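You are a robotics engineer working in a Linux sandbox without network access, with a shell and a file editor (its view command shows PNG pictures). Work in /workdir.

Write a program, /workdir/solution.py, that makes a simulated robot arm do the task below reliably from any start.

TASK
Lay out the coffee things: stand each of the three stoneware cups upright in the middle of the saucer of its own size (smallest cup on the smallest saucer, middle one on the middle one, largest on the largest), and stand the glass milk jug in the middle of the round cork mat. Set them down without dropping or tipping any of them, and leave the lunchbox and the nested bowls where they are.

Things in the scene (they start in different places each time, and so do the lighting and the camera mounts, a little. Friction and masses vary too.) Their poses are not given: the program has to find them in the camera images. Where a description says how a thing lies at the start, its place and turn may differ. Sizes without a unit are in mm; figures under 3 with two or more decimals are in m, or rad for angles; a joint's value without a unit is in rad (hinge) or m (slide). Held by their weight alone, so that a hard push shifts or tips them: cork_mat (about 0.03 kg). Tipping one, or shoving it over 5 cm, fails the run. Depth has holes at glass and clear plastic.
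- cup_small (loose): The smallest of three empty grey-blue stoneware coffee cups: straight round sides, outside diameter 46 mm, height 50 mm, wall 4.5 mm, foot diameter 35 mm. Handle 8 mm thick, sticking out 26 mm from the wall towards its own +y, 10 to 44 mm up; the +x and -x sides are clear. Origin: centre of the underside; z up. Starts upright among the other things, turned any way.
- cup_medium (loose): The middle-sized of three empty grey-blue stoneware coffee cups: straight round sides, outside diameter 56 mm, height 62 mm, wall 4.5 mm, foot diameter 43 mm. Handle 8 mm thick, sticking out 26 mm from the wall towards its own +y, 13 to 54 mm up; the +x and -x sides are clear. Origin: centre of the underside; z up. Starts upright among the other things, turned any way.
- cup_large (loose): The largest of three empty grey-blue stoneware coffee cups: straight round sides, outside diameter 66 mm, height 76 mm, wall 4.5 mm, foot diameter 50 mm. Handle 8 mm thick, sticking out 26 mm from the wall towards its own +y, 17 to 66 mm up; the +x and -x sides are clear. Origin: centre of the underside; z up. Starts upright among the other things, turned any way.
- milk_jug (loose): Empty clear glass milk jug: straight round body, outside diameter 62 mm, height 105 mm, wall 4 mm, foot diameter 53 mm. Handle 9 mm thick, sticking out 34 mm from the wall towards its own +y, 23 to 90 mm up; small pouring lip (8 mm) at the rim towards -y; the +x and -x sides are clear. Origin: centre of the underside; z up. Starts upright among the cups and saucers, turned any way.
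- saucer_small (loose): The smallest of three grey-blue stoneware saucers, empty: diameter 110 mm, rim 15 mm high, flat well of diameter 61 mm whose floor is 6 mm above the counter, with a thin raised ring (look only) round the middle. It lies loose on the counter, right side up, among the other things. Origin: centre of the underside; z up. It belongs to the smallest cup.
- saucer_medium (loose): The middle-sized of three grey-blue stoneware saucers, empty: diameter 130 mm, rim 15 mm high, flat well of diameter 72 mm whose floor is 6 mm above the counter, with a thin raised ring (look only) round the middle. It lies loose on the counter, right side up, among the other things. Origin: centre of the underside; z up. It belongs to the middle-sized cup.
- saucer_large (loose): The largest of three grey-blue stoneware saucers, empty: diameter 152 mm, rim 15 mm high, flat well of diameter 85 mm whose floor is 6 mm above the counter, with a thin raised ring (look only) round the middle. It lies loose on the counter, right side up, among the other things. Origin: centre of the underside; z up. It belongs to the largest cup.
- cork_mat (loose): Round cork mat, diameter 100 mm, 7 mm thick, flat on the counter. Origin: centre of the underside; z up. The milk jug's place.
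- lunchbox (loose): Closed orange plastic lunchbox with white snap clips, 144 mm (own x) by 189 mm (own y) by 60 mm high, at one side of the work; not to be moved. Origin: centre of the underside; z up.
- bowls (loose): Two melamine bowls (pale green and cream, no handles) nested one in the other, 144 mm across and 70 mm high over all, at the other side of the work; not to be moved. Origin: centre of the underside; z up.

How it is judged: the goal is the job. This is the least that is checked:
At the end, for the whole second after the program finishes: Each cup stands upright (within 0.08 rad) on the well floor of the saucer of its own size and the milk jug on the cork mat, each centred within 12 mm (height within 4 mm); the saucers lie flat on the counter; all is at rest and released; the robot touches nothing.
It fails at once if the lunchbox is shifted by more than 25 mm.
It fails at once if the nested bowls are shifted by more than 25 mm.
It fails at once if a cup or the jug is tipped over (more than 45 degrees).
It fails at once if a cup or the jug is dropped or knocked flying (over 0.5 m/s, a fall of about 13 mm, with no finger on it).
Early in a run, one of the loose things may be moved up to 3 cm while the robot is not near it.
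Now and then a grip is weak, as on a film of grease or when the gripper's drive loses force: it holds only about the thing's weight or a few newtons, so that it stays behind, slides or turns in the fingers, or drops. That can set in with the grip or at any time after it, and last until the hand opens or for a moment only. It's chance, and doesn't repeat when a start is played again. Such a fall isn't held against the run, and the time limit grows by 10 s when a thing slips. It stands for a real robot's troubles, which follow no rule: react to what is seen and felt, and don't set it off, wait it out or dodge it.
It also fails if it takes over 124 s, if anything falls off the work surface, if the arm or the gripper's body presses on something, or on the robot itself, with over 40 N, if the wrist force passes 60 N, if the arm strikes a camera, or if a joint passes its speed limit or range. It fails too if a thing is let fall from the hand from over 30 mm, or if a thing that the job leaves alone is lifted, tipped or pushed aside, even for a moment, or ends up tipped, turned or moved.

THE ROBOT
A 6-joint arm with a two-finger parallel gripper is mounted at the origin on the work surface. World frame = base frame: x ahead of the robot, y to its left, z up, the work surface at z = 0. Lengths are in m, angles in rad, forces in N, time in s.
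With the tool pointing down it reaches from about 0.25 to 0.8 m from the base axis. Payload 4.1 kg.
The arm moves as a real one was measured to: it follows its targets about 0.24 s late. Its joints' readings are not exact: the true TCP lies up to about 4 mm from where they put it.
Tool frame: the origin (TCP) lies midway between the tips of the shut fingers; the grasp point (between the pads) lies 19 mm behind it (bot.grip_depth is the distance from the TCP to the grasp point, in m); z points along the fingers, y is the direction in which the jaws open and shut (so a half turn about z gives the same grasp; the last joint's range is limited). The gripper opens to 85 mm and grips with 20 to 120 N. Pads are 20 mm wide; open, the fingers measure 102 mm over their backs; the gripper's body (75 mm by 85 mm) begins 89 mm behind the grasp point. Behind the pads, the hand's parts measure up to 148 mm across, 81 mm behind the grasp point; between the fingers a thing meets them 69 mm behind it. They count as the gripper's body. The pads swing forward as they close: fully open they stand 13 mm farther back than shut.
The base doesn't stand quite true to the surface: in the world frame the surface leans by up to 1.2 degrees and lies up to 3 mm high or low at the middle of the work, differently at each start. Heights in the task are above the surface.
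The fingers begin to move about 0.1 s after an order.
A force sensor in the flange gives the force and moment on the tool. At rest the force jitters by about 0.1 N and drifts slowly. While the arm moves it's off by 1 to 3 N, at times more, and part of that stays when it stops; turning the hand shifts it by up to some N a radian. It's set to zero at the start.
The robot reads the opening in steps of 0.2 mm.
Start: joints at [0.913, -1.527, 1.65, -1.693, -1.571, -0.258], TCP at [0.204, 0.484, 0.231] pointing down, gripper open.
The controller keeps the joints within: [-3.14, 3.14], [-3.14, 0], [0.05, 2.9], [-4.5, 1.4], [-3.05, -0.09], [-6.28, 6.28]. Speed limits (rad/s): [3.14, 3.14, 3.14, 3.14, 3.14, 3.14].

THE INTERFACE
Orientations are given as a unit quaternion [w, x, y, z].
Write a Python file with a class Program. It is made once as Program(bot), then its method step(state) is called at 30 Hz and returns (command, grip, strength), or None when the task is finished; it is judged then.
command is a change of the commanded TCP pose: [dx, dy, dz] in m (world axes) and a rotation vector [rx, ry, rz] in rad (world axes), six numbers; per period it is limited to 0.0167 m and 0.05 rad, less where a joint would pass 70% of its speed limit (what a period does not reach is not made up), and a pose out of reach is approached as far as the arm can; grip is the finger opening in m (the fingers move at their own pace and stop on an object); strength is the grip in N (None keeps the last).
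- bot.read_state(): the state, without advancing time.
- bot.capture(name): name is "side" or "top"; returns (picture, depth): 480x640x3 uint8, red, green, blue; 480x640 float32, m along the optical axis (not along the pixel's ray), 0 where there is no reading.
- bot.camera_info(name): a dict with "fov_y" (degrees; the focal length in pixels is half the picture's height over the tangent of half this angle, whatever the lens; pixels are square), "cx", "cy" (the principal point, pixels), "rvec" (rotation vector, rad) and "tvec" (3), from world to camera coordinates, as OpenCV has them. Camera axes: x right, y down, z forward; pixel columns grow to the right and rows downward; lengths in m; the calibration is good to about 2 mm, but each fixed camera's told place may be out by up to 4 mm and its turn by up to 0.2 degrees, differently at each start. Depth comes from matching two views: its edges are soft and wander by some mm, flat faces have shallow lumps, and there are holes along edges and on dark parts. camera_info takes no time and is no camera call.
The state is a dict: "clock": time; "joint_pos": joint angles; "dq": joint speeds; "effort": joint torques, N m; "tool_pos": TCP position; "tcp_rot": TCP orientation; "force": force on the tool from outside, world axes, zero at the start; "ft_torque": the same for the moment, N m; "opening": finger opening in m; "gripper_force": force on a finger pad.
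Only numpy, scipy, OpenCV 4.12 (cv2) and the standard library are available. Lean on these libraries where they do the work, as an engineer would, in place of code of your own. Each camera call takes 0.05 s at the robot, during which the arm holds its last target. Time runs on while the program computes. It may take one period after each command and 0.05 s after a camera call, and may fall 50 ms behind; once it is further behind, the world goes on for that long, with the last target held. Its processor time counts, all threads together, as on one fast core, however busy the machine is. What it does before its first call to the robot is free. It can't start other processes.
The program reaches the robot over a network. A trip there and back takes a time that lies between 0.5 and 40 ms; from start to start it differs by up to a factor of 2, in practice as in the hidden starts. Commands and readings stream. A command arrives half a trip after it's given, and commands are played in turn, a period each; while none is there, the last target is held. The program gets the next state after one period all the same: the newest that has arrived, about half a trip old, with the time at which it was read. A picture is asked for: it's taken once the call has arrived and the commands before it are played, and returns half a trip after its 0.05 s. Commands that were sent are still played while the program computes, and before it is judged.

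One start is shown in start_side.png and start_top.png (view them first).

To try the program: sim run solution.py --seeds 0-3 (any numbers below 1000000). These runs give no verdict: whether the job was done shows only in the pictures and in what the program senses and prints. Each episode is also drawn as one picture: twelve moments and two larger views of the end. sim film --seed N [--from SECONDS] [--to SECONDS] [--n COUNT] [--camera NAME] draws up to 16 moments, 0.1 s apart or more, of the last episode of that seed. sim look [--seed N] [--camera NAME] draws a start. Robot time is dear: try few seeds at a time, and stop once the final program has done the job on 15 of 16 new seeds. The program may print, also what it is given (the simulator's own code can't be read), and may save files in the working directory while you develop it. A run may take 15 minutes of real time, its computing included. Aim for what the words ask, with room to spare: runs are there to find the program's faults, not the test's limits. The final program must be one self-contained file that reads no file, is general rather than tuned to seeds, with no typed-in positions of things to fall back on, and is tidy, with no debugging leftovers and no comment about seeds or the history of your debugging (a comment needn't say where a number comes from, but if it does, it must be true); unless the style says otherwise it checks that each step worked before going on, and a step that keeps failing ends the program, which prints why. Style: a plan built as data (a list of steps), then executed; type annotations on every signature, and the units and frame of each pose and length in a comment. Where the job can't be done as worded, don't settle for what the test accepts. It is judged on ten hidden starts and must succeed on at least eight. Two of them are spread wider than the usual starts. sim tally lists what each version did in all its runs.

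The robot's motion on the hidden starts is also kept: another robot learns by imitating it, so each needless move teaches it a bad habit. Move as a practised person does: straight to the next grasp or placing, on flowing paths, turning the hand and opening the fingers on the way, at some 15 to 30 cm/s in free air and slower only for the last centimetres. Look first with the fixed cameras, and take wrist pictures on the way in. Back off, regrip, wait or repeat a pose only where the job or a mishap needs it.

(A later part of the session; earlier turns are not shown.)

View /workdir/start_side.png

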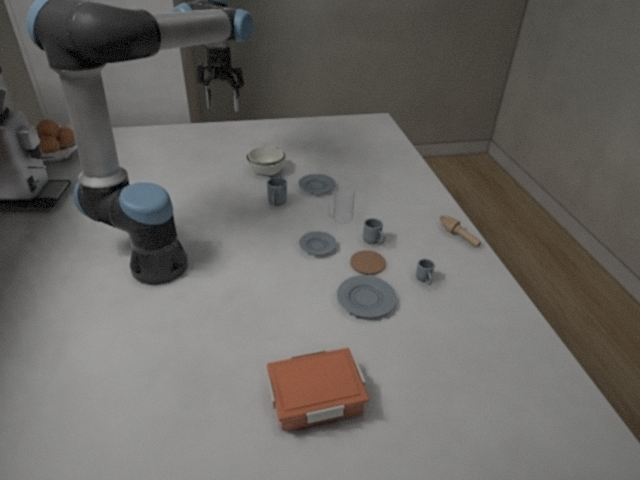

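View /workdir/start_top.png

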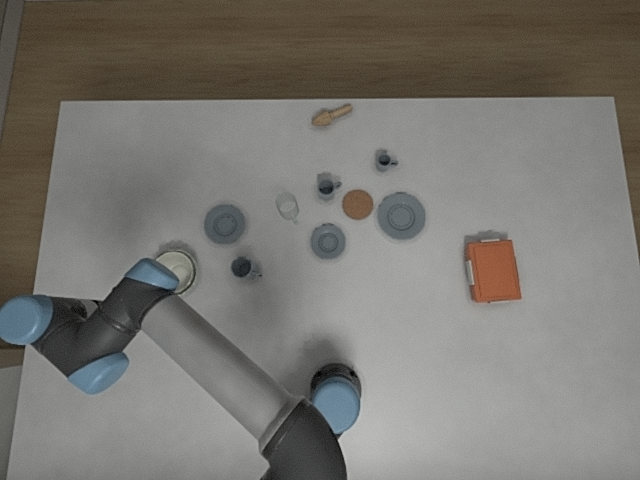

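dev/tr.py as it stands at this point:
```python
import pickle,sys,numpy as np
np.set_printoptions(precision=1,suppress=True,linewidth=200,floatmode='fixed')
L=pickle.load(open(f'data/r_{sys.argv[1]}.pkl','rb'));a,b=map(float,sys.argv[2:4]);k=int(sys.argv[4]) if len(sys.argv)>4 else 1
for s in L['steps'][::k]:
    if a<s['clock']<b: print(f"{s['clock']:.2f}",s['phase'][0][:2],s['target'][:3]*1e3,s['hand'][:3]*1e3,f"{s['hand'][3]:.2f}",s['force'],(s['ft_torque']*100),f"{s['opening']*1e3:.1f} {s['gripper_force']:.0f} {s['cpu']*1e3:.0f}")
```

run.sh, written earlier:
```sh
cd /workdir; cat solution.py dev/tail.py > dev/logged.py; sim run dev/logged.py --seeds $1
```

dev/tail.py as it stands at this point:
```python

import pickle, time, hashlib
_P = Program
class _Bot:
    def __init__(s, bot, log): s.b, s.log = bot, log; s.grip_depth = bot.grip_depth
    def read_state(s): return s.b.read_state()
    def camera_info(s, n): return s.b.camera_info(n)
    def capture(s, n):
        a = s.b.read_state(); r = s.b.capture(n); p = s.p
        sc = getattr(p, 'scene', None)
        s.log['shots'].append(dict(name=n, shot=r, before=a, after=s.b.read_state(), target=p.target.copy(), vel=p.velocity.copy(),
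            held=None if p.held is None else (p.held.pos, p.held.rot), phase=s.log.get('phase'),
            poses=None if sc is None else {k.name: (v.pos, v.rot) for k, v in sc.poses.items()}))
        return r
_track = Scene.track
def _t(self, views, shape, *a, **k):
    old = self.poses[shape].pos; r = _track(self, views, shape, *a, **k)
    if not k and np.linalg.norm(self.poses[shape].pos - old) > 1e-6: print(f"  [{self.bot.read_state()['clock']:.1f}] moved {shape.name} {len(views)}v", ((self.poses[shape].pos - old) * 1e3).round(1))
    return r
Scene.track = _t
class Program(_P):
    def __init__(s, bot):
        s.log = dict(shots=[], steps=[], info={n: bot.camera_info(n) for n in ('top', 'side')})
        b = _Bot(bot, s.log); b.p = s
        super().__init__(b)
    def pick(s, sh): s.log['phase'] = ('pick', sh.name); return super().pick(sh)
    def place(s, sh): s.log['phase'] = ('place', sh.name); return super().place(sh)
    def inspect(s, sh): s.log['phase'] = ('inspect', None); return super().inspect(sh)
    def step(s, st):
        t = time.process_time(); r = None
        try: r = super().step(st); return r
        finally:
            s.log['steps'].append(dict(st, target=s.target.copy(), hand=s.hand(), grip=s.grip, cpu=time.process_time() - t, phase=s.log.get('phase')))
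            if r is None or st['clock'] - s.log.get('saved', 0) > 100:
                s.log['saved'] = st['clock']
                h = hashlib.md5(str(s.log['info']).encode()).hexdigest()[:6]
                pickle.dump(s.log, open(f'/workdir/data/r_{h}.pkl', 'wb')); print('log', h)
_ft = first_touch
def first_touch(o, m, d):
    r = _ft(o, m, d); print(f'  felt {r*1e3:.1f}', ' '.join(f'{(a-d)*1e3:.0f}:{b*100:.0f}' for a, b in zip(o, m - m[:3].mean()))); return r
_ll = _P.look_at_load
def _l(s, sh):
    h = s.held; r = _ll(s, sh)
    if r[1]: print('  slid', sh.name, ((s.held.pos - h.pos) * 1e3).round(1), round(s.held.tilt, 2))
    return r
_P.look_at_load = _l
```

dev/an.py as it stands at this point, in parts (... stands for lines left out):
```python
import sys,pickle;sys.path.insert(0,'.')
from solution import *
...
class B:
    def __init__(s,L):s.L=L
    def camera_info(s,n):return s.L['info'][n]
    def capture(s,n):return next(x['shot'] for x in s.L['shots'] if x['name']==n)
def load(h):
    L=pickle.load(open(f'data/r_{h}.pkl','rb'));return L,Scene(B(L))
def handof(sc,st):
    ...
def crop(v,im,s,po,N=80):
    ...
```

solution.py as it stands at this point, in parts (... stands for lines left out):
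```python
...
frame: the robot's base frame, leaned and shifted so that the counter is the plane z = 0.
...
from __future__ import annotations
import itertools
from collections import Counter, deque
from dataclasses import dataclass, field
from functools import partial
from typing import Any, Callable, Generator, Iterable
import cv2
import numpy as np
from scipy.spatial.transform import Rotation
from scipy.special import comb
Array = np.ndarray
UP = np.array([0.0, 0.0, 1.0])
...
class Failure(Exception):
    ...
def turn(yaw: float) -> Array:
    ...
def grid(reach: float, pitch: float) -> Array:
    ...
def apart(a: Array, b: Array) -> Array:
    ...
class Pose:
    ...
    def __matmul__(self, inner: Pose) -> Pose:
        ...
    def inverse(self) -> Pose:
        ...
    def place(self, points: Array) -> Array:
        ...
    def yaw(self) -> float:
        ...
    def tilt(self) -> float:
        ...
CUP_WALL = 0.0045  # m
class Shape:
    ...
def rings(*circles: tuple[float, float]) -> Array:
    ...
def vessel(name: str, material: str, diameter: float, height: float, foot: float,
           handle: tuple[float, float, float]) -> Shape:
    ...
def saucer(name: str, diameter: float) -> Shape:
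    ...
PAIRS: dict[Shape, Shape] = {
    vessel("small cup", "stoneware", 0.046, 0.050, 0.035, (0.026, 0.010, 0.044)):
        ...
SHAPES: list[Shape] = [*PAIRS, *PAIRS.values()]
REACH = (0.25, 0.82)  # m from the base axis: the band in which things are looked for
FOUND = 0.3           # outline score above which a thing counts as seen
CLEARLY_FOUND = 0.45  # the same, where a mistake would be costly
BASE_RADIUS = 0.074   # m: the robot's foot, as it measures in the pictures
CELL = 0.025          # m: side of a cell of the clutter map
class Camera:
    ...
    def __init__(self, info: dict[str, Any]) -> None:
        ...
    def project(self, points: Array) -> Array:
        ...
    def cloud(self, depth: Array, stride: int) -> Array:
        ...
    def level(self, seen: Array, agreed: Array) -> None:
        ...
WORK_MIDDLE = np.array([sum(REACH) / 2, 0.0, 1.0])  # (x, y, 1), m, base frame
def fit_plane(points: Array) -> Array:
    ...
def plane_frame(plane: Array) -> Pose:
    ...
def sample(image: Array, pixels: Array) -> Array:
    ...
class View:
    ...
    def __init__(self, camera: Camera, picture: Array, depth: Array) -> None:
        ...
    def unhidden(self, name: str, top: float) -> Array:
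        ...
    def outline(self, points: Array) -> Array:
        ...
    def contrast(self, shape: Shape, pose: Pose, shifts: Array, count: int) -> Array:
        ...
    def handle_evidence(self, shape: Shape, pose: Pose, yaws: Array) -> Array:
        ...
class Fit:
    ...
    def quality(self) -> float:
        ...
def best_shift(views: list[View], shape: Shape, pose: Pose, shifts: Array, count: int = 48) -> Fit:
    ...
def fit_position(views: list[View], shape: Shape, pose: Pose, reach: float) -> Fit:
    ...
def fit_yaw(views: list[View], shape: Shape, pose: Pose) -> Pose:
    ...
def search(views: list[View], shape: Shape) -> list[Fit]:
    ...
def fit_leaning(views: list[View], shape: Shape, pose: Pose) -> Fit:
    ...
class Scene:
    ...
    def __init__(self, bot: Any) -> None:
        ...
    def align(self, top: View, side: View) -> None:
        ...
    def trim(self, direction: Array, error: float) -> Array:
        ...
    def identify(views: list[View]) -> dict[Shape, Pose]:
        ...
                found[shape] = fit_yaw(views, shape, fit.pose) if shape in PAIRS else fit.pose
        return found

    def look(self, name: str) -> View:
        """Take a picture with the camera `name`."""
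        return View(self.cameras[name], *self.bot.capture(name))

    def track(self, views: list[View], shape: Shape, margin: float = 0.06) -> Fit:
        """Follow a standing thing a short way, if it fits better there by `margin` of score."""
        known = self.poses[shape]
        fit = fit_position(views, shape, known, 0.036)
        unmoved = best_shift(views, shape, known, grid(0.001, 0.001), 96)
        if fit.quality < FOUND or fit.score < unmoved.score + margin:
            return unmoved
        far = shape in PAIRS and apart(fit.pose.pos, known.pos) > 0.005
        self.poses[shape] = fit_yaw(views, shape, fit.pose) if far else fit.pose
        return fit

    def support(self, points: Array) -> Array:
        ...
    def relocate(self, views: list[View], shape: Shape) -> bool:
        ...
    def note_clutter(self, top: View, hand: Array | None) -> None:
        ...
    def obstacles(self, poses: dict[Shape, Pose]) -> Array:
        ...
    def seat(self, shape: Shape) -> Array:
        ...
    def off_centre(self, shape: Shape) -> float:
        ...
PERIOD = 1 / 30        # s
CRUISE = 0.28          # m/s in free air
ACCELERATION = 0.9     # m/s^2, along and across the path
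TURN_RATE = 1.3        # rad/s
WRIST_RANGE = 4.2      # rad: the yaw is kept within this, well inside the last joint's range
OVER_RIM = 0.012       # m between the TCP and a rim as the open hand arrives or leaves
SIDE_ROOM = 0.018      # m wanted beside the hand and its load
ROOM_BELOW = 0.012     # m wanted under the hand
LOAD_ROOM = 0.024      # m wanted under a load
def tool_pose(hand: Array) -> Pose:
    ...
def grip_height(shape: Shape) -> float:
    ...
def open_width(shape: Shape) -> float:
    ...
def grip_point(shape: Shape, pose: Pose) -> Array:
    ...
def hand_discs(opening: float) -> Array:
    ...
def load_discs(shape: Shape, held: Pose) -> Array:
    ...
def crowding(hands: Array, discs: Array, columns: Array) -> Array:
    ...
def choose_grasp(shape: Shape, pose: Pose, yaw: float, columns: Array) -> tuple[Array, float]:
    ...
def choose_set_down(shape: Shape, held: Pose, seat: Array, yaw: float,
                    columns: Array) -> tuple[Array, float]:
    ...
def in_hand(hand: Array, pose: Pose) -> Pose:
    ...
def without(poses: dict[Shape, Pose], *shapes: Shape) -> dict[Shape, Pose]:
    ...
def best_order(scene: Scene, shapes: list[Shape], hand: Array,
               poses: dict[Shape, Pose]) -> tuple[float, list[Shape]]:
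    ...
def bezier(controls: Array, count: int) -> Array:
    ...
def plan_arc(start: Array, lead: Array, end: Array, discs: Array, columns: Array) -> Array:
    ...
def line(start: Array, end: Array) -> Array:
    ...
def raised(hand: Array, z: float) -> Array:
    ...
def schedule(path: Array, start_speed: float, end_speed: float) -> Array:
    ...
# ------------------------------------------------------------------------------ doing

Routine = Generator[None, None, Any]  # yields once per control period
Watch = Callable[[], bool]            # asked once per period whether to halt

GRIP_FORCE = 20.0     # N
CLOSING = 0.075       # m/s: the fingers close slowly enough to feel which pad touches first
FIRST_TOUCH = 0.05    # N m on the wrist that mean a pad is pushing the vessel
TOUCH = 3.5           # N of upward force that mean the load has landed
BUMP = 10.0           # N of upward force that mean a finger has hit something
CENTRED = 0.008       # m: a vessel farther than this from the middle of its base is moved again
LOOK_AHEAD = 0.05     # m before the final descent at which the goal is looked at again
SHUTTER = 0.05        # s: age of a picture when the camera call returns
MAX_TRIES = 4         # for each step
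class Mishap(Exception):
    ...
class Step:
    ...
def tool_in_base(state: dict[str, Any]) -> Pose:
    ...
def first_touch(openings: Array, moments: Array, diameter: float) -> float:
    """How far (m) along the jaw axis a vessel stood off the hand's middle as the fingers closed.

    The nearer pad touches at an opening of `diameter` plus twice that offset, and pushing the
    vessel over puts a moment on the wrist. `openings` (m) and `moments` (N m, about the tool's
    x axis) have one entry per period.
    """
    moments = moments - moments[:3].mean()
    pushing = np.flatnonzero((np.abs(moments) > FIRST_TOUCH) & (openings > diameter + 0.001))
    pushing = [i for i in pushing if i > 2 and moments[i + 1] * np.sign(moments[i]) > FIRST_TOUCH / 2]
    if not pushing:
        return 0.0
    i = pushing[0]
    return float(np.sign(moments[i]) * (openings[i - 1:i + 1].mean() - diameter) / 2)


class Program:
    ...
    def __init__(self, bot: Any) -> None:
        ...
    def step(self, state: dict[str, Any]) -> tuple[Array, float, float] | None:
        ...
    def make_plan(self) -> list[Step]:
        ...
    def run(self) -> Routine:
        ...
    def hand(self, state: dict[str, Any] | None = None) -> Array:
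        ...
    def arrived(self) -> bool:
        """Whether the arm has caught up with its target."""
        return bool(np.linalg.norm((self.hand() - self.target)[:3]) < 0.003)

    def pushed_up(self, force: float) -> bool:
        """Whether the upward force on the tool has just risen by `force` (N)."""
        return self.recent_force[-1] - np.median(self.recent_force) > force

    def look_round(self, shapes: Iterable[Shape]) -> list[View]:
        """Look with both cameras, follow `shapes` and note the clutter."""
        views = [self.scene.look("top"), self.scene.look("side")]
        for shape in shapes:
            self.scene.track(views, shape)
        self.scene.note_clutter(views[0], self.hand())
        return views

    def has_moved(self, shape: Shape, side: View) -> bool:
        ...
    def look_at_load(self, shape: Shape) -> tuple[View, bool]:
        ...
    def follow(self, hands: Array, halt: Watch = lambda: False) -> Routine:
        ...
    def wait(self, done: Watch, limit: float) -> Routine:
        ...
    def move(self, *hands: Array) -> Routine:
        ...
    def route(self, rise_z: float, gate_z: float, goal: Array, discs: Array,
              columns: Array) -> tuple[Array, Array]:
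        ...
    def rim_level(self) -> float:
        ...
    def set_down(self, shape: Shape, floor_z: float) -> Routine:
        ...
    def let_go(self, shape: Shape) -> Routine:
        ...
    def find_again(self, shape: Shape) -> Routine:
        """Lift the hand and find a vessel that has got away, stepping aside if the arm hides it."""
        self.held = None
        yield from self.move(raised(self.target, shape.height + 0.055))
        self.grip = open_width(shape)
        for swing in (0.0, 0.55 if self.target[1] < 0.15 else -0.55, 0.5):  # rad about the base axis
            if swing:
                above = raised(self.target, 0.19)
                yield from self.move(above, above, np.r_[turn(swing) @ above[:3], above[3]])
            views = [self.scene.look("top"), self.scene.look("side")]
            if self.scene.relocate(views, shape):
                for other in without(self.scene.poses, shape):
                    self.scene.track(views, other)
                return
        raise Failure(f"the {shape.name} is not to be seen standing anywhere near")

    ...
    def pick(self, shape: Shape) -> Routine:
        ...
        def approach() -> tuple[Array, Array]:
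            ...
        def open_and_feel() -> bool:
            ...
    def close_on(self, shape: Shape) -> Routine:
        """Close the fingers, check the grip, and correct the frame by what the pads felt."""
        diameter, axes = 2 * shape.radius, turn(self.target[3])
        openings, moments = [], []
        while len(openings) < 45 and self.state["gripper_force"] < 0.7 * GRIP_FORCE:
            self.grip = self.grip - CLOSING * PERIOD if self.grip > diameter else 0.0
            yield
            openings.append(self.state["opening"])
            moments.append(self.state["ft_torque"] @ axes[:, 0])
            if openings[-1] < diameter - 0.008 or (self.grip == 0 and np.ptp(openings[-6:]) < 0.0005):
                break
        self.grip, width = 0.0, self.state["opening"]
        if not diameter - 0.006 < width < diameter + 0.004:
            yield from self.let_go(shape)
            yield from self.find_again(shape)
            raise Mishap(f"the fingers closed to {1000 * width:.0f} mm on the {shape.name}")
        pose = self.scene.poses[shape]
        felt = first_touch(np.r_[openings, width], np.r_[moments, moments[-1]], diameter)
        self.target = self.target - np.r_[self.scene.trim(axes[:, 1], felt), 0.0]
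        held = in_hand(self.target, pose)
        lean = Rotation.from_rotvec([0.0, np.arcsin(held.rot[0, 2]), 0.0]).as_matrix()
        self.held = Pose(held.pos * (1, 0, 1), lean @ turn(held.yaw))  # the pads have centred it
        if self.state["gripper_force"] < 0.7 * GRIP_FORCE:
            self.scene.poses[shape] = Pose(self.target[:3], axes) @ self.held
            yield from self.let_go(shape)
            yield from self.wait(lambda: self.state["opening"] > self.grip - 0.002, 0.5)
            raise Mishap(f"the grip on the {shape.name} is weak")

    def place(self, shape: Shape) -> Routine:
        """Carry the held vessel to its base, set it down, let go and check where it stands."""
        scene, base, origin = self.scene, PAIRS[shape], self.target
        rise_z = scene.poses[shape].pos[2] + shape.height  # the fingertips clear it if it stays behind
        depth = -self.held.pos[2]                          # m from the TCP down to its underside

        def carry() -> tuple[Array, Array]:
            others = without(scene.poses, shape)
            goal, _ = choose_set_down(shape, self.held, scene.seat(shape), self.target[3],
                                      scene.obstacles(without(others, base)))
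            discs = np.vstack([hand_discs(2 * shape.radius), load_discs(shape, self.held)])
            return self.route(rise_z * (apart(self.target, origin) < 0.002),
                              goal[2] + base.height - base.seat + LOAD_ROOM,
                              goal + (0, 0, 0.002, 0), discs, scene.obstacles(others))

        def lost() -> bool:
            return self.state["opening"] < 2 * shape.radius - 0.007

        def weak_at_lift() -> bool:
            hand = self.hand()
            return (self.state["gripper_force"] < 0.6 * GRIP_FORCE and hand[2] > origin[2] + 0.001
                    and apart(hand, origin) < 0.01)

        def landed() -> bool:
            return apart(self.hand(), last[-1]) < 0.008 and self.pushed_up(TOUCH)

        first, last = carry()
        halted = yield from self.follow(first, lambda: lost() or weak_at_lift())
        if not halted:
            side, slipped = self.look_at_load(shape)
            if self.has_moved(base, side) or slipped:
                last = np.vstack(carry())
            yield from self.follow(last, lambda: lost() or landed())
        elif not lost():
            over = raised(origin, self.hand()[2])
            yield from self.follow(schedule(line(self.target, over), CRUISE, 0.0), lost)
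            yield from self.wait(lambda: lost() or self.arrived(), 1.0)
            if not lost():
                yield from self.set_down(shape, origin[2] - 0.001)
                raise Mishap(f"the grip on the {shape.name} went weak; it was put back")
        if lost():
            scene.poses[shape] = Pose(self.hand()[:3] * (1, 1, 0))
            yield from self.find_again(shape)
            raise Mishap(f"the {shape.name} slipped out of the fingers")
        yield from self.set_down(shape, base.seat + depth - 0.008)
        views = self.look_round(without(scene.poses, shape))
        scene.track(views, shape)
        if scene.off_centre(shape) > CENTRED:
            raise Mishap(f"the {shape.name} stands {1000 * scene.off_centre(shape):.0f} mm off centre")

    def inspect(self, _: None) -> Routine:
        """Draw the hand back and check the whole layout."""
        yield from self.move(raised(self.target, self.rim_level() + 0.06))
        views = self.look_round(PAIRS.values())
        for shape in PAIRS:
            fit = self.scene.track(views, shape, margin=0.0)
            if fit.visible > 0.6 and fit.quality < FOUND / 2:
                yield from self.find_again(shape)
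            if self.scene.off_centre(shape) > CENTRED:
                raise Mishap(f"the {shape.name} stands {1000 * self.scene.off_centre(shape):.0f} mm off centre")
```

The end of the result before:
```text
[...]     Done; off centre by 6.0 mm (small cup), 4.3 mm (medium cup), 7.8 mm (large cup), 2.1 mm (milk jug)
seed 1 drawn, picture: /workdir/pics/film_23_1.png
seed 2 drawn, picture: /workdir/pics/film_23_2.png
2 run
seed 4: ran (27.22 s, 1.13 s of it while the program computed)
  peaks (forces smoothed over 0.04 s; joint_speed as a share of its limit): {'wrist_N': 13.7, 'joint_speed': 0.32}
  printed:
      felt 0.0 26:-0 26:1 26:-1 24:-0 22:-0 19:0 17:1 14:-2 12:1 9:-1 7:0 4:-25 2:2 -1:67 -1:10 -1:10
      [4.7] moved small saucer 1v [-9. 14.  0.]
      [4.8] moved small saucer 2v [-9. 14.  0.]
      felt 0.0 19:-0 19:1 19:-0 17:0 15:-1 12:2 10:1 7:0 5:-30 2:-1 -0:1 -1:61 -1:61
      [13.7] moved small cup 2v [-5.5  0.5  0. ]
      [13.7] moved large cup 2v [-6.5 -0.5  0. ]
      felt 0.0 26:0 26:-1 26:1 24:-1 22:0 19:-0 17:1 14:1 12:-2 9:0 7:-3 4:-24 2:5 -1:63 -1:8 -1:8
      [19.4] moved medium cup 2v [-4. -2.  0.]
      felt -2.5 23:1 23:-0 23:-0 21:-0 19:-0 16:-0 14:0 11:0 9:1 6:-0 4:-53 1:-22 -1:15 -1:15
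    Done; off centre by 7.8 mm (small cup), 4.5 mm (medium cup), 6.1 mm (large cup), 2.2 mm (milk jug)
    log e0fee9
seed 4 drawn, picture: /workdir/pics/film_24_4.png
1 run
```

```bash
cd /workdir; sim film --seed 2 --from 4 --to 14 --n 16; ls -la data/r_*
```

```text
picture: /workdir/pics/part_1_2.png
-rw-r--r-- 1 agent agent 67108864 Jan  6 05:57 data/r_6d0133.pkl
-rw-r--r-- 1 agent agent 65023900 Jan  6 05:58 data/r_e0fee9.pkl
-rw-r--r-- 1 agent agent 60697748 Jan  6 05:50 data/r_e833d7.pkl
-rw-r--r-- 1 agent agent 60714632 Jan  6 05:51 data/r_f428fc.pkl
-rw-r--r-- 1 agent agent 60761783 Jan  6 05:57 data/r_f67e58.pkl
```

View /workdir/pics/part_1_2.png

View /workdir/pics/film_23_2.png

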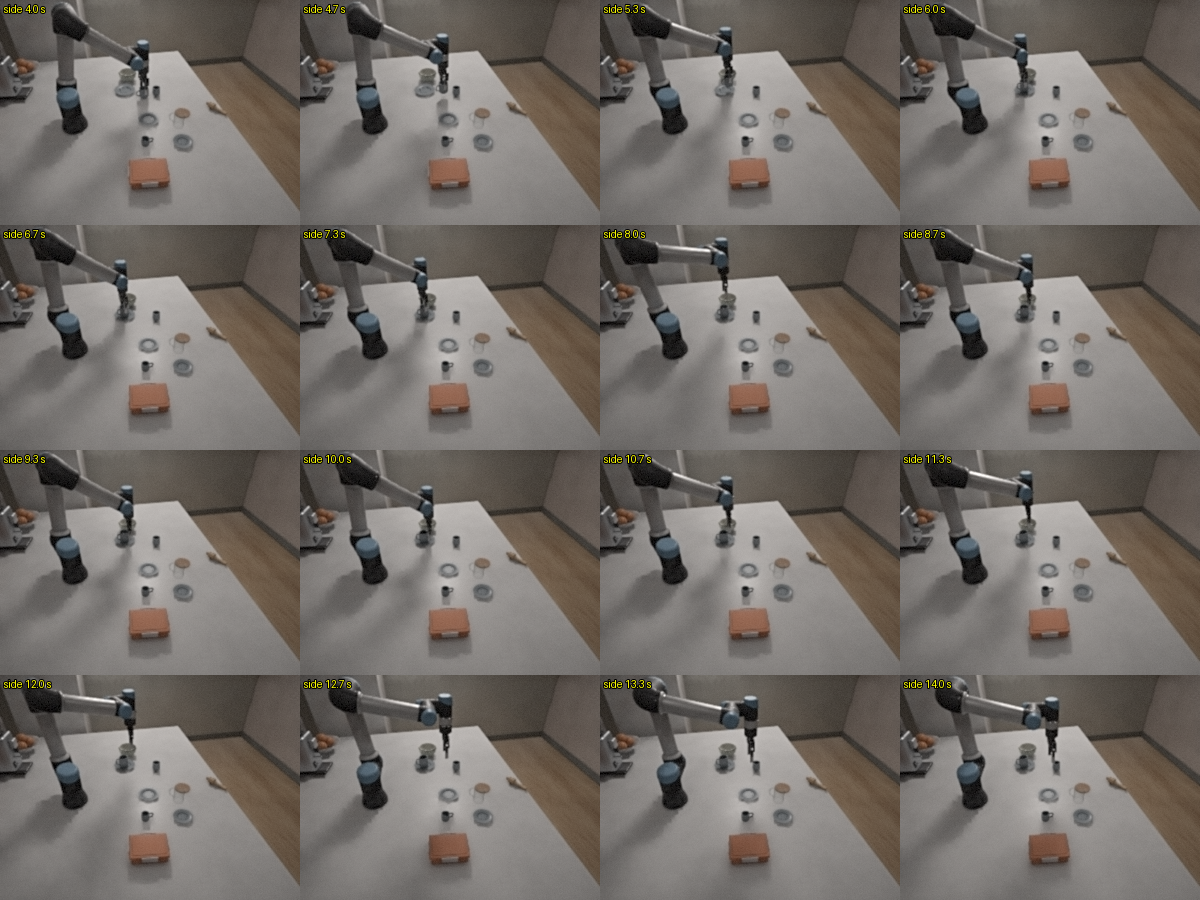

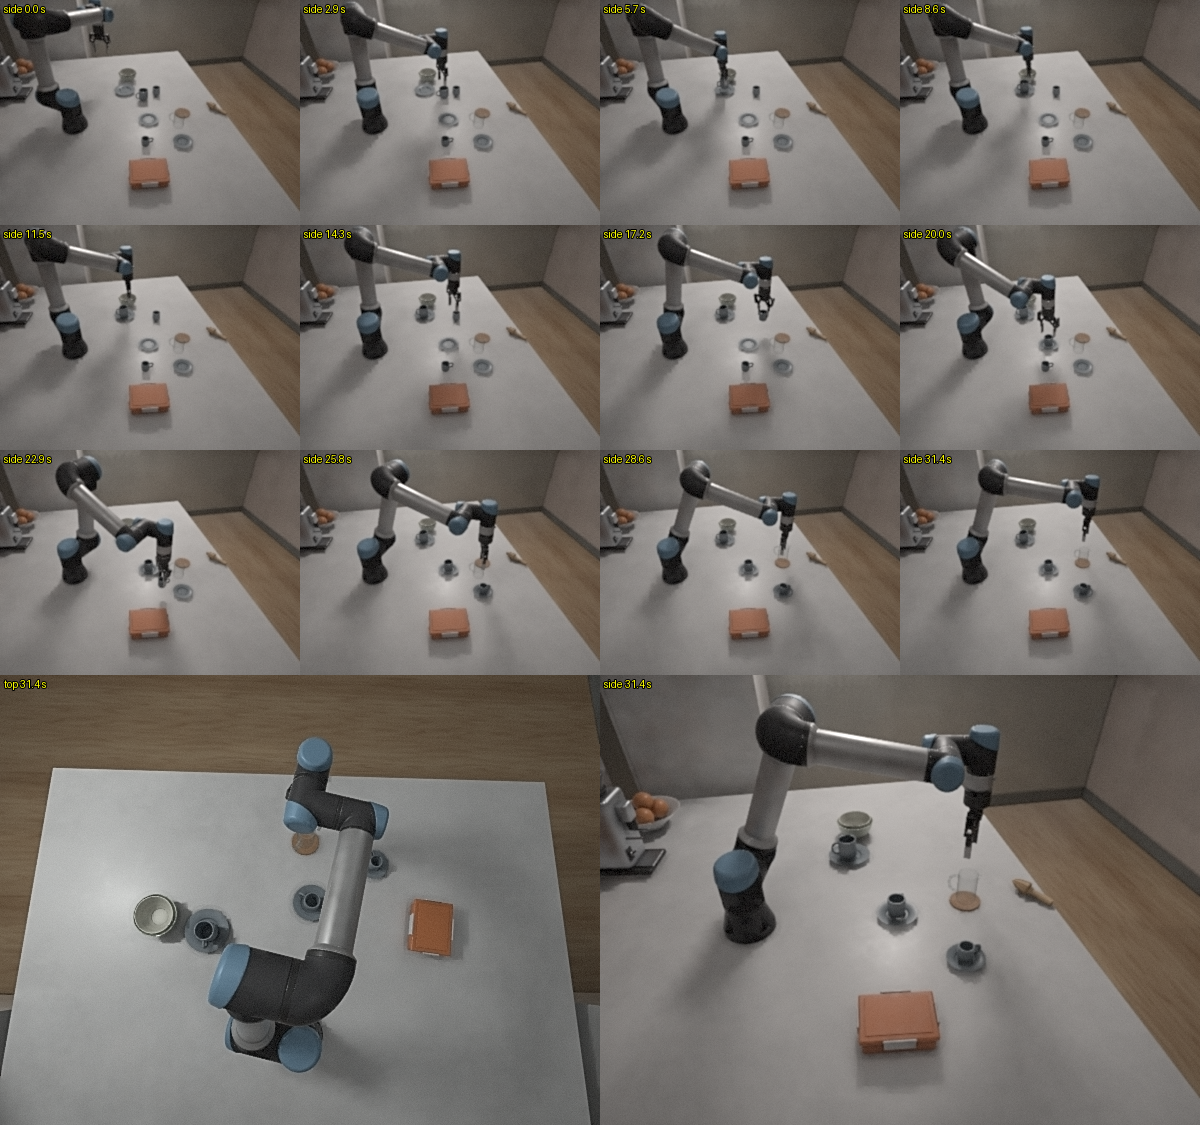

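```bash
cd /workdir; cat > dev/ed.py <<'E'
s=open('/workdir/solution.py').read()
def rep(a,b):
    global s
    assert s.count(a)>=1,a
    s=s.replace(a,b)
def between(a,b,new):
    global s
    i=s.index(a);j=s.index(b,i) if b else len(s);s=s[:i]+new+s[j:]
def save(): open('/workdir/solution.py','w').write(s)
E
cat dev/ed.py - <<'E' | python3
between("    moments = moments - moments[:3].mean()","\n\nclass Program",'''    moments = moments - moments[:3].mean()
    pushing = np.flatnonzero((np.abs(moments) > FIRST_TOUCH) & (openings > diameter + 0.0005))
    if not len(pushing):
        return 0.0
    i = pushing[0]
    return float(np.sign(moments[i]) * (openings[i] + CLOSING * PERIOD - diameter) / 2)
''')
rep("FIRST_TOUCH = 0.05 ","FIRST_TOUCH = 0.045")
rep("FIRST_TOUCH = 0.045   #","FIRST_TOUCH = 0.045   #")
rep('''        felt = first_touch(np.r_[openings, width], np.r_[moments, moments[-1]], diameter)
        self.target = self.target - np.r_[self.scene.trim(axes[:, 1], felt), 0.0]
''','''        self.learn(first_touch(np.array(openings), np.array(moments), diameter))
''')
rep('''    def look_round(self''','''    def learn(self, error: float) -> None:
        """Correct the frame: things lie `error` (m) farther along the jaw axis than they look."""
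        shift = self.scene.trim(turn(self.target[3])[:, 1], error)
        self.target = self.target - np.r_[shift, 0.0]  # the arm stays where it is

    def look_round(self''')
rep('''        scene.track(views, shape)
        if scene.off_centre(shape) > CENTRED:
            raise Mishap(f"the {shape.name} stands {1000 * scene.off_centre(shape):.0f} mm off centre")
''','''        fit = fit_position(views[1:], shape, scene.poses[shape], 0.015)
        if fit.quality > CLEARLY_FOUND:  # otherwise a finger hides it, and "inspect" will tell
            scene.poses[shape] = fit.pose
            self.learn(np.clip(-in_hand(self.target, fit.pose).pos[1], -0.006, 0.006))
        self.check_centred(shape)

    def check_centred(self, shape: Shape) -> None:
        """Raise a mishap unless the vessel stands in the middle of its base."""
        if self.scene.off_centre(shape) > CENTRED:
            raise Mishap(f"the {shape.name} stands {1000 * self.scene.off_centre(shape):.0f} mm off centre")
''')
rep('''            if self.scene.off_centre(shape) > CENTRED:
                raise Mishap(f"the {shape.name} stands {1000 * self.scene.off_centre(shape):.0f} mm off centre")
''','''            self.check_centred(shape)
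''')
rep('''        if fit.quality < FOUND or fit.score < unmoved.score + margin:
            return unmoved
        far = shape in PAIRS and apart(fit.pose.pos, known.pos) > 0.005
        self.poses[shape] = fit_yaw(views, shape, fit.pose) if far else fit.pose
''','''        distance = apart(fit.pose.pos, known.pos)
        gain = (fit.score - unmoved.score) / max(fit.visible, 0.4)
        if fit.quality < FOUND or gain < margin + 5 * distance:
            return unmoved
        may_have_turned = shape in PAIRS and distance > 0.008
        self.poses[shape] = fit_yaw(views, shape, fit.pose) if may_have_turned else fit.pose
''')
rep('"""Follow a standing thing a short way, if it fits better there by `margin` of score."""','"""Follow a standing thing a short way, if it fits better by `margin`, and more the farther."""')
rep("margin: float = 0.06","margin: float = 0.05")
rep("for swing in (0.0, 0.55 if self.target[1] < 0.15 else -0.55, 0.5):  # rad about the base axis","aside = 0.5 if self.target[1] < 0.15 else -0.5  # rad about the base axis\n        for swing in (0.0, aside, aside):")
save()
E
python3 - <<'E'
s=open('/workdir/dev/tail.py').read()
s=s.replace("shot=r,","shot=(r[0][60:400].copy(), (r[1][60:400] * 1e4).astype('u2')) if len(s.log['shots']) > 1 else r, frame=None if sc is None else sc.frame.pos.copy(),")
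s=s.replace("print(f'  felt {r*1e3:.1f}', ' '.join(f'{(a-d)*1e3:.0f}:{b*100:.0f}' for a, b in zip(o, m - m[:3].mean())))","print(f'  felt {r*1e3:.1f}', ' '.join(f'{(a-d)*1e3:.0f}:{b*100:.0f}' for a, b in list(zip(o, m - m[:3].mean()))[5:]))")
s=s.replace("pickle.dump(s.log,","s.log['shots'] = s.log['shots'][:50]; pickle.dump(s.log,")
s+='''_le = _P.learn
def _lr(s, e): print(f'  learn {e*1e3:.1f} yaw {s.target[3]*57.3:.0f}', s.log['phase']); _le(s, e)
_P.learn = _lr
'''
open('/workdir/dev/tail.py','w').write(s)
s=open('/workdir/dev/an.py').read()
s=s.replace("'rb'));return L","""'rb'))
    for x in L['shots']:
        a,b=x['shot']
        if len(a)<480:x['shot']=(np.pad(a,((60,80),(0,0),(0,0))),np.pad(b.astype('f4')/1e4,((60,80),(0,0))))
    return L""")
open('/workdir/dev/an.py','w').write(s)
E
bash dev/run.sh 2; bash dev/run.sh 4-7
```

```text
seed 2: ran (26.0 s, 0.87 s of it while the program computed)
  peaks (forces smoothed over 0.04 s; joint_speed as a share of its limit): {'wrist_N': 14.35, 'joint_speed': 0.48}
  printed:
      [2.4] moved large cup 1v [ 9.5 27.5  0. ]
      [2.4] moved large cup 2v [10.5 27.5  0. ]
      felt 0.0 12:-0 10:-1 7:-1 5:0 2:-0 -0:-1 -3:-1
      learn 0.0 yaw 13 ('pick', 'large cup')
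      felt 3.3 19:1 17:1 14:-1 12:0 9:1 7:0 4:15 2:-33 -1:51
      learn 3.3 yaw 47 ('pick', 'medium cup')
      learn -6.0 yaw 47 ('place', 'medium cup')
      felt 0.0 19:-1 17:-0 14:0 12:-0 9:-1 7:-1 4:-2 2:1 -1:54 -2:33
      learn 0.0 yaw 13 ('pick', 'small cup')
      [18.1] moved small saucer 2v [-0.5  5.   0. ]
      felt 0.0 16:1 14:0 11:1 9:1 6:-0 4:0 1:2 -1:-16
      learn 0.0 yaw -32 ('pick', 'milk jug')
      learn -0.4 yaw -32 ('place', 'milk jug')
    Done; off centre by 2.5 mm (small cup), 6.5 mm (medium cup), 0.0 mm (large cup), 0.5 mm (milk jug)
    log 6d0133
seed 2 drawn, picture: /workdir/pics/film_25_2.png
1 run
seed 4: ran (30.86 s, 1.21 s of it while the program computed)
  peaks (forces smoothed over 0.04 s; joint_speed as a share of its limit): {'wrist_N': 13.67, 'joint_speed': 0.34}
  printed:
      felt -3.3 19:2 17:0 14:0 12:-0 9:1 7:1 4:-23 2:4 -1:67 -1:10
      learn -3.3 yaw 99 ('pick', 'small cup')
      [4.8] moved small saucer 1v [-8.5 14.5  0. ]
      [4.8] moved small saucer 2v [-8.5 14.5  0. ]
      learn -1.6 yaw 99 ('place', 'small cup')
      felt 2.3 12:-0 10:-2 7:0 5:-0 2:43 -0:-79 -1:37
      learn 2.3 yaw 96 ('pick', 'large cup')
      learn -0.5 yaw 96 ('place', 'large cup')
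      felt -2.1 19:-1 17:-0 14:-0 12:1 9:-0 7:-1 4:1 2:-40 -1:67
      learn -2.1 yaw 122 ('pick', 'medium cup')
      felt -1.9 16:1 14:0 11:2 9:1 6:2 4:1 1:-7 -1:8
      learn -1.9 yaw 66 ('pick', 'milk jug')
    21.5 s: the milk jug slipped out of the fingers
      felt 0.0 16:-0 14:0 11:0 9:0 6:1 4:1 1:-4 -1:-15 -2:7
      learn 0.0 yaw 77 ('pick', 'milk jug')
      learn 0.1 yaw 77 ('place', 'milk jug')
    Done; off centre by 3.2 mm (small cup), 0.0 mm (medium cup), 3.5 mm (large cup), 0.5 mm (milk jug)
    log e0fee9
seed 5: ran (36.04 s, 1.24 s of it while the program computed)
  peaks (forces smoothed over 0.04 s; joint_speed as a share of its limit): {'wrist_N': 13.39, 'joint_speed': 0.51}
  printed:
      [3.3] moved medium saucer 2v [ 19.  -12.5   0. ]
      felt 0.0 12:-1 10:-1 7:-0 5:-0 2:-0 -0:29
      learn 0.0 yaw 28 ('pick', 'large cup')
      learn -6.0 yaw 28 ('place', 'large cup')
    6.6 s: the large cup stands 12 mm off centre
      felt -2.3 12:0 10:-2 7:-0 5:-3 2:-24 -0:9 -2:20
      learn -2.3 yaw 28 ('pick', 'large cup')
      [12.0] moved large cup 2v [ 9.5 -0.5  0. ]
      felt 3.3 19:2 17:2 14:1 12:1 9:1 7:1 4:32 2:-0 -0:108
      learn 3.3 yaw 73 ('pick', 'small cup')
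      learn 0.2 yaw 73 ('place', 'small cup')
      felt 3.1 16:1 14:1 11:1 9:2 6:-1 4:6 1:-29 -1:7
      learn 3.1 yaw 99 ('pick', 'milk jug')
      learn -3.4 yaw 99 ('place', 'milk jug')
      felt 0.0 19:-1 17:-0 14:0 12:-1 9:-0 7:-0 4:-1 2:-1 -1:148
      learn 0.0 yaw 88 ('pick', 'medium cup')
      learn -1.0 yaw 88 ('place', 'medium cup')
    28.3 s: the large cup stands 10 mm off centre
      felt 6.1 12:1 10:79 7:1 5:-16 2:-11 -0:-28 -3:66
      learn 6.1 yaw 21 ('pick', 'large cup')
      learn 3.2 yaw 21 ('place', 'large cup')
    Done; off centre by 1.1 mm (small cup), 1.8 mm (medium cup), 3.5 mm (large cup), 6.2 mm (milk jug)
    log dc2cca
seed 6: ran (29.17 s, 1.01 s of it while the program computed)
  peaks (forces smoothed over 0.04 s; joint_speed as a share of its limit): {'wrist_N': 10.49, 'joint_speed': 0.51}
  printed:
      felt 0.0 19:0 17:1 14:2 12:2 9:1 7:0 4:2 2:0 -1:47 -2:-7
      learn 0.0 yaw 69 ('pick', 'small cup')
      [5.8] moved small saucer 1v [-16.5 -11.5   0. ]
      [5.9] moved small saucer 2v [-17.5  -8.    0. ]
      learn -3.6 yaw 69 ('place', 'small cup')
      felt 0.0 16:-1 14:-1 11:0 9:0 6:2 4:1 1:-3 -1:-25
      learn 0.0 yaw 129 ('pick', 'milk jug')
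      learn 0.4 yaw 129 ('place', 'milk jug')
      felt 0.0 12:-1 10:0 7:0 5:1 2:1 -0:69 -1:3
      learn 0.0 yaw 126 ('pick', 'large cup')
      felt 0.0 19:2 17:2 14:1 12:-1 9:2 7:1 4:1 2:2 -1:-7 -2:-13
      learn 0.0 yaw 167 ('pick', 'medium cup')
    Done; off centre by 4.0 mm (small cup), 0.0 mm (medium cup), 2.5 mm (large cup), 0.5 mm (milk jug)
    log e8663e
seed 7: ran (27.21 s, 0.88 s of it while the program computed)
  peaks (forces smoothed over 0.04 s; joint_speed as a share of its limit): {'wrist_N': 12.45, 'joint_speed': 0.24}
  printed:
      [3.5] moved cork mat 2v [24.   8.5  0. ]
      felt -5.5 16:-1 14:-1 11:0 9:-23 6:-3 4:-0 1:-7 -1:18
      learn -5.5 yaw 66 ('pick', 'milk jug')
      learn 0.7 yaw 49 ('place', 'milk jug')
      felt 0.0 12:-0 10:1 7:1 5:-3 2:1 -0:-7 -2:-32
      learn 0.0 yaw 84 ('pick', 'large cup')
      learn 5.5 yaw 84 ('place', 'large cup')
      felt 0.0 19:1 17:0 14:1 12:0 9:-0 7:-0 4:1 2:0 -1:94 -1:23
      learn 0.0 yaw 107 ('pick', 'medium cup')
      felt -2.1 19:0 17:-0 14:-0 12:-2 9:-2 7:-0 4:-1 2:-24 -0:13
      learn -2.1 yaw 137 ('pick', 'small cup')
    Done; off centre by 0.0 mm (small cup), 1.8 mm (medium cup), 4.2 mm (large cup), 1.0 mm (milk jug)
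    log ae68b5
seed 4 drawn, picture: /workdir/pics/film_29_4.png
seed 5 drawn, picture: /workdir/pics/film_29_5.png
seed 6 drawn, picture: /workdir/pics/film_29_6.png
seed 7 drawn, picture: /workdir/pics/film_29_7.png
4 run
```

```bash
cd /workdir; cat > dev/t4.py <<'E'
import sys;sys.path.insert(0,'dev')
from an import *
rows=[]
for h in sys.argv[1:]:
    L,sc=load(h);print(h);sh=L['shots']
    for i,x in enumerate(sh[2:],2):
        a,n=x['phase']
        if a=='place' and x['held'] is None and x['name']=='side' and x['after']['tool_pos'][2]<.08:
            s=BY[n];v=View(sc.cameras['side'],*x['shot']);po=Pose(*x['poses'][n]);f=fit_position([v],s,po,.015);b=x['poses'][PAIRS[s].name][0]
            out=[]
            for y in sh[i+1:]:
                if y['phase']==('pick',n) and y['after']['tool_pos'][2]<.08:break
                if apart(y['after']['tool_pos'],po.pos)<.06 and y['phase'][0]!='inspect':continue
                w=View(sc.cameras[y['name']],*y['shot']);g=fit_position([w],s,po,.015)
                if g.visible>.9 and not any(o[0]==y['name'][0] for o in out):out.append(f"{y['name'][0]}{(g.pose.pos-b)[:2]*1e3}{g.quality:.2f}")
            print(f"  {n:11} yaw {x['target'][3]*57.3:4.0f} exp",(po.pos-b)[:2]*1e3,'rel',(f.pose.pos-b)[:2]*1e3,f'{f.quality:.2f}',*sorted(out));rows.append(crop(v,x['shot'][0],s,f.pose,60))
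while len(rows)%7: rows.append(rows[0]*0)
cv2.imwrite('pics/v.png',np.vstack([np.hstack(rows[i:i+7]) for i in range(0,len(rows),7)]))
E
python3 dev/t4.py 6d0133 e0fee9 dc2cca e8663e ae68b5; python3 dev/tr.py e0fee9 17.8 21.6 2
```

View /workdir/pics/v.png

```text
6d0133
  large cup   yaw   13 exp [0.0 0.0] rel [-5.0 10.0] 0.34 s[-1.0  1.5]0.67 t[-0.5  0.0]0.50
  medium cup  yaw   47 exp [0.0 0.0] rel [-3.5  5.5] 0.66 s[-4.5  6.0]0.64 t[-4.5  5.5]0.48
  small cup   yaw   13 exp [0.0 0.0] rel [-11.5   5.0] 0.35 s[-2.0  2.5]0.60 t[-2.5  2.5]0.49
  milk jug    yaw  -32 exp [0.0 0.0] rel [0.0 0.5] 0.86 s[0.5 2.5]0.87
e0fee9
  small cup   yaw   99 exp [0.0 0.0] rel [-2.0  2.5] 0.54 s[-3.0  3.5]0.52 t[-1.5  0.5]0.50
  large cup   yaw   96 exp [0.0 0.0] rel [-0.5 -0.5] 0.59 s[-3.0  0.5]0.52 t[-4.5 -0.5]0.37
  medium cup  yaw  130 exp [0.0 0.0] rel [16.0  8.0] 0.25 s[2.0 0.5]0.42 t[-0.5  0.0]0.44
  milk jug    yaw   77 exp [0.0 0.0] rel [ 0.0 -0.5] 0.78 s[0.0 0.5]0.96
dc2cca
  large cup   yaw   28 exp [0.0 0.0] rel [-11.0   5.0] 0.50
  large cup   yaw   28 exp [0.0 0.0] rel [-9.5  0.0] 0.43 s[10.0 -1.0]0.65 t[ 9.5 -0.5]0.45
  small cup   yaw   73 exp [0.0 0.0] rel [0.5 1.0] 0.64 s[0.5 1.0]0.60 t[-0.5  1.0]0.48
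  milk jug    yaw   99 exp [0.0 0.0] rel [-3.0 -2.5] 0.77 s[-5.0 -0.5]0.83 t[-7.0 -2.0]0.88
  medium cup  yaw   88 exp [0.0 0.0] rel [-1.0 -1.5] 0.67 s[-2.5 -0.5]0.65 t[-4.0  0.0]0.43
  large cup   yaw   21 exp [0.0 0.0] rel [ 2.5 -2.5] 0.47 s[0.5 0.0]0.65
e8663e
  small cup   yaw   69 exp [0.0 0.0] rel [-4.0 -0.5] 0.65 s[-2.5 -0.5]0.60 t[-4.0  1.0]0.44
  milk jug    yaw  129 exp [0.0 0.0] rel [0.5 0.0] 0.69 s[2.5 2.0]0.87 t[2.5 1.0]0.93
  large cup   yaw  126 exp [0.0 0.0] rel [ 8.0 -3.5] 0.40 s[-1.0 -0.5]0.49 t[-0.5 -2.0]0.38
  medium cup  yaw  167 exp [0.0 0.0] rel [ 2.0 -6.5] 0.30 s[0.0 2.5]0.63
ae68b5
  milk jug    yaw   49 exp [0.0 0.0] rel [1.0 0.0] 0.70 s[3.0 2.0]0.82 t[3.0 1.0]0.85
  large cup   yaw   84 exp [0.0 0.0] rel [ 5.0 -5.5] 0.47 s[ 3.0 -3.0]0.46 t[ 2.5 -2.0]0.50
  medium cup  yaw  107 exp [0.0 0.0] rel [ 9.5 -3.0] 0.37 s[1.5 2.0]0.53 t[ 0.5 -1.5]0.50
  small cup   yaw  137 exp [0.0 0.0] rel [9.0 7.0] 0.30 s[2.0 3.0]0.56
17.84 pi [ 450.3 -203.7  123.7] [ 439.5 -161.5   90.4] 2.21 [ 2.5 -1.3  0.5] [ 5.8 -8.2  0.3] 81.9 0 0
17.91 pi [ 453.9 -217.2  127.6] [ 442.0 -170.1  100.2] 2.15 [ 2.8  0.4 -0.1] [  2.0 -10.3  -0.1] 84.1 0 0
17.98 pi [ 457.6 -230.7  130.7] [ 444.9 -180.5  108.4] 2.09 [ 3.2 -0.8 -0.2] [-0.4 -8.7 -0.0] 85.0 0 0
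18.04 pi [ 461.3 -244.4  133.3] [ 448.0 -192.1  115.3] 2.01 [ 2.5 -1.2  1.2] [-1.9 -9.6  0.3] 85.0 0 0
18.11 pi [ 465.0 -258.2  135.3] [ 451.4 -204.4  120.8] 1.93 [ 3.7 -0.7  0.6] [ -2.5 -10.5   0.0] 85.0 0 0
18.18 pi [ 468.8 -272.2  136.8] [ 454.8 -217.3  125.4] 1.85 [ 2.6 -1.8  0.4] [-3.5 -7.4 -0.6] 85.0 0 0
18.24 pi [ 472.7 -286.5  137.7] [ 458.4 -230.5  129.0] 1.77 [ 2.4 -1.8 -0.4] [-5.0 -7.8  0.2] 85.0 0 0
18.31 pi [ 476.7 -301.3  137.8] [ 462.0 -244.0  132.0] 1.68 [ 1.2 -1.4 -1.1] [-3.2 -8.6  2.2] 85.0 0 16
18.44 pi [ 480.8 -316.5  136.5] [ 469.0 -270.3  135.7] 1.52 [ 1.2 -1.5  0.8] [-14.0  -8.1  -0.4] 85.0 0 0
18.51 pi [ 484.1 -328.8  133.0] [ 471.8 -280.9  136.6] 1.45 [ 1.5 -0.5  0.2] [-0.8 -3.5  1.0] 85.0 0 1
18.57 pi [ 486.0 -335.6  126.8] [ 474.8 -292.1  137.0] 1.39 [-0.3 -0.3 -0.3] [ 2.3 -3.6  0.1] 85.0 0 0
18.64 pi [ 486.5 -337.5  116.7] [ 478.0 -303.9  136.2] 1.32 [ 0.7 -0.2  0.4] [-6.1 -5.8  0.3] 85.0 0 0
18.71 pi [ 486.5 -337.5  103.9] [ 480.9 -314.7  133.8] 1.26 [ 1.1 -0.5  0.7] [-9.4 -5.7  0.7] 85.0 0 0
18.77 pi [ 486.5 -337.5   93.1] [ 483.1 -323.2  129.1] 1.22 [ 0.8 -0.9  0.6] [-11.0  -6.9   0.8] 85.0 0 0
18.84 pi [ 486.5 -337.5   84.0] [ 484.6 -329.0  121.8] 1.19 [ 0.4 -0.3  0.0] [-9.9 -4.0  1.6] 85.0 0 0
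18.91 pi [ 486.5 -337.5   76.5] [ 485.4 -332.5  112.8] 1.17 [ 0.1 -0.2  0.7] [-5.9 -4.0  1.2] 85.0 0 0
18.98 pi [ 486.5 -337.5   70.3] [ 486.0 -334.7  103.4] 1.16 [ 0.2 -0.3  0.2] [-4.6 -4.9 -0.0] 85.0 0 0
19.04 pi [ 486.5 -337.5   65.2] [ 486.3 -335.9   94.4] 1.16 [-0.0  0.0  0.4] [-5.0 -3.1 -0.4] 85.0 0 0
19.11 pi [ 486.5 -337.5   60.9] [ 486.4 -336.7   86.2] 1.15 [ 0.1 -0.1 -0.8] [-2.1 -2.7 -0.1] 85.0 0 0
19.18 pi [ 486.5 -337.5   57.3] [ 486.5 -337.1   78.9] 1.15 [ 0.5  0.7 -0.5] [ 0.7 -3.0  0.5] 85.0 0 0
19.24 pi [ 486.5 -337.5   54.4] [ 486.5 -337.3   72.7] 1.15 [-0.1  0.4  0.1] [-0.4 -2.3  0.6] 85.0 0 0
19.31 pi [ 486.5 -337.5   52.0] [ 486.5 -337.4   67.3] 1.15 [ 0.5 -0.2 -0.1] [-1.2 -3.0  1.9] 85.0 0 1
19.38 pi [ 486.5 -337.5   50.8] [ 486.5 -337.5   62.8] 1.15 [0.2 0.2 0.5] [-1.4 -2.5  0.1] 85.0 0 0
19.62 pi [ 486.5 -337.5   50.8] [ 486.5 -337.5   52.9] 1.15 [0.5 0.4 0.4] [-0.1 -3.1 -0.1] 85.0 0 1
19.69 pi [ 486.5 -337.5   50.8] [ 486.5 -337.5   52.0] 1.15 [ 0.2 -0.1  0.3] [-1.4 -2.9  0.1] 85.0 0 0
19.76 pi [ 486.5 -337.5   50.8] [ 486.5 -337.5   51.5] 1.15 [ 0.2  0.4 -0.3] [-0.1 -3.3 -0.5] 83.0 0 0
19.82 pi [ 486.5 -337.5   50.8] [ 486.5 -337.5   51.2] 1.15 [-0.2  0.3  0.4] [-0.8 -2.4 -0.9] 78.1 0 0
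19.89 pi [ 486.5 -337.5   50.8] [ 486.5 -337.5   51.0] 1.15 [-0.1  0.5  0.5] [ 0.0 -1.1  1.4] 73.3 0 0
19.96 pi [ 486.5 -337.5   50.8] [ 486.5 -337.5   50.9] 1.15 [-0.1  0.5  0.3] [ 0.6 -1.5  0.1] 68.2 0 0
20.02 pi [ 486.5 -337.5   50.8] [ 486.5 -337.5   50.9] 1.15 [0.1 0.5 0.5] [-3.6 -9.3  0.3] 63.3 0 1
20.09 pl [ 485.4 -336.0   52.7] [ 485.6 -336.3   51.2] 1.15 [-0.4  0.0  3.0] [-5.6 -6.6  0.9] 61.0 23 0
20.16 pl [ 485.4 -336.0   58.6] [ 485.6 -336.2   51.2] 1.15 [ 0.3 -0.1  3.0] [-17.4 -22.1   0.1] 61.0 23 0
20.23 pl [ 485.4 -336.0   68.5] [ 485.4 -336.0   51.4] 1.15 [ 0.5  0.4 -3.2] [ 4.1 -2.8  0.7] 61.0 23 0
20.29 pl [ 485.4 -336.0   82.3] [ 485.2 -335.9   53.0] 1.15 [ 1.3 -1.1 -2.5] [-31.5 -34.9   2.5] 59.7 27 0
20.36 pl [ 485.4 -336.0   96.4] [ 485.2 -335.8   57.1] 1.15 [-0.0 -0.1 -2.6] [-0.7 -6.3  0.4] 59.7 24 0
20.43 pl [ 485.5 -336.0  106.5] [ 485.2 -335.9   64.1] 1.15 [ 0.8 -0.2 -2.7] [ 2.1 -0.1  0.0] 59.7 20 1
20.49 pl [ 488.5 -333.2  113.8] [ 485.4 -336.0   73.7] 1.15 [-0.7 -0.1 -1.4] [ 2.3  0.9 -1.2] 59.7 15 0
20.56 pl [ 495.7 -325.6  119.5] [ 485.6 -336.2   84.2] 1.15 [-0.0 -0.2 -1.5] [-0.9  3.0  0.5] 59.5 16 0
20.62 pl [ 505.3 -313.6  123.4] [ 486.5 -335.6   94.1] 1.15 [-0.6 -0.5 -1.2] [-8.2 11.4  0.8] 58.8 20 0
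20.69 pl [ 515.8 -298.7  125.9] [ 488.9 -333.2  102.8] 1.15 [-0.7 -0.9 -1.0] [-17.1  16.7   1.0] 58.2 20 0
20.76 pl [ 515.8 -298.7  127.9] [ 493.8 -328.0  110.2] 1.15 [-0.4 -1.2 -0.1] [-13.5   3.3   0.0] 46.0 0 0
20.82 pl [ 515.8 -298.7  133.7] [ 500.2 -320.0  115.9] 1.15 [ 0.4 -0.1  0.7] [ 2.0 -7.3  0.2] 30.0 0 0
20.89 pl [ 515.8 -298.7  139.9] [ 505.9 -312.5  120.3] 1.15 [ 0.7  0.7 -0.3] [ 7.3 -9.6 -1.1] 14.0 0 0
20.96 pl [ 515.8 -298.7  145.1] [ 509.8 -307.2  124.5] 1.15 [ 0.3  0.9 -0.0] [ 7.1 -9.6  0.2] 0.7 0 0
21.02 pl [ 515.8 -298.7  149.4] [ 512.2 -303.8  129.3] 1.15 [-0.4  0.5 -0.2] [ 5.0 -5.7 -0.9] 0.0 0 0
21.09 pl [ 515.8 -298.7  153.0] [ 513.8 -301.7  134.4] 1.15 [ 0.2  0.5 -0.0] [ 3.3 -4.8  0.1] 0.0 0 0
21.16 pl [ 515.8 -298.7  156.0] [ 514.7 -300.5  139.4] 1.15 [0.1 0.2 0.4] [-0.1 -5.8  0.7] 0.0 0 0
21.23 pl [ 515.8 -298.7  158.4] [ 515.2 -299.7  144.0] 1.15 [0.6 0.1 0.0] [ 0.7 -3.1 -0.1] 0.0 0 0
21.29 pl [ 515.8 -298.7  160.0] [ 515.5 -299.3  148.1] 1.15 [-0.1 -0.0  0.5] [ 0.1 -4.4  0.8] 0.0 0 0
21.36 pl [ 515.8 -298.7  160.0] [ 515.7 -299.1  151.7] 1.15 [-0.2  0.8 -0.3] [-0.0 -3.5  0.1] 0.0 0 0
21.43 pl [ 515.8 -298.7  160.0] [ 515.8 -298.9  154.6] 1.15 [ 0.3  0.6 -0.0] [ 0.4 -2.7  0.6] 0.0 0 0
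21.49 pl [ 515.8 -298.7  160.0] [ 515.8 -298.8  156.7] 1.15 [-0.1  0.7  0.2] [ 1.1 -3.1  0.4] 0.0 0 0
```

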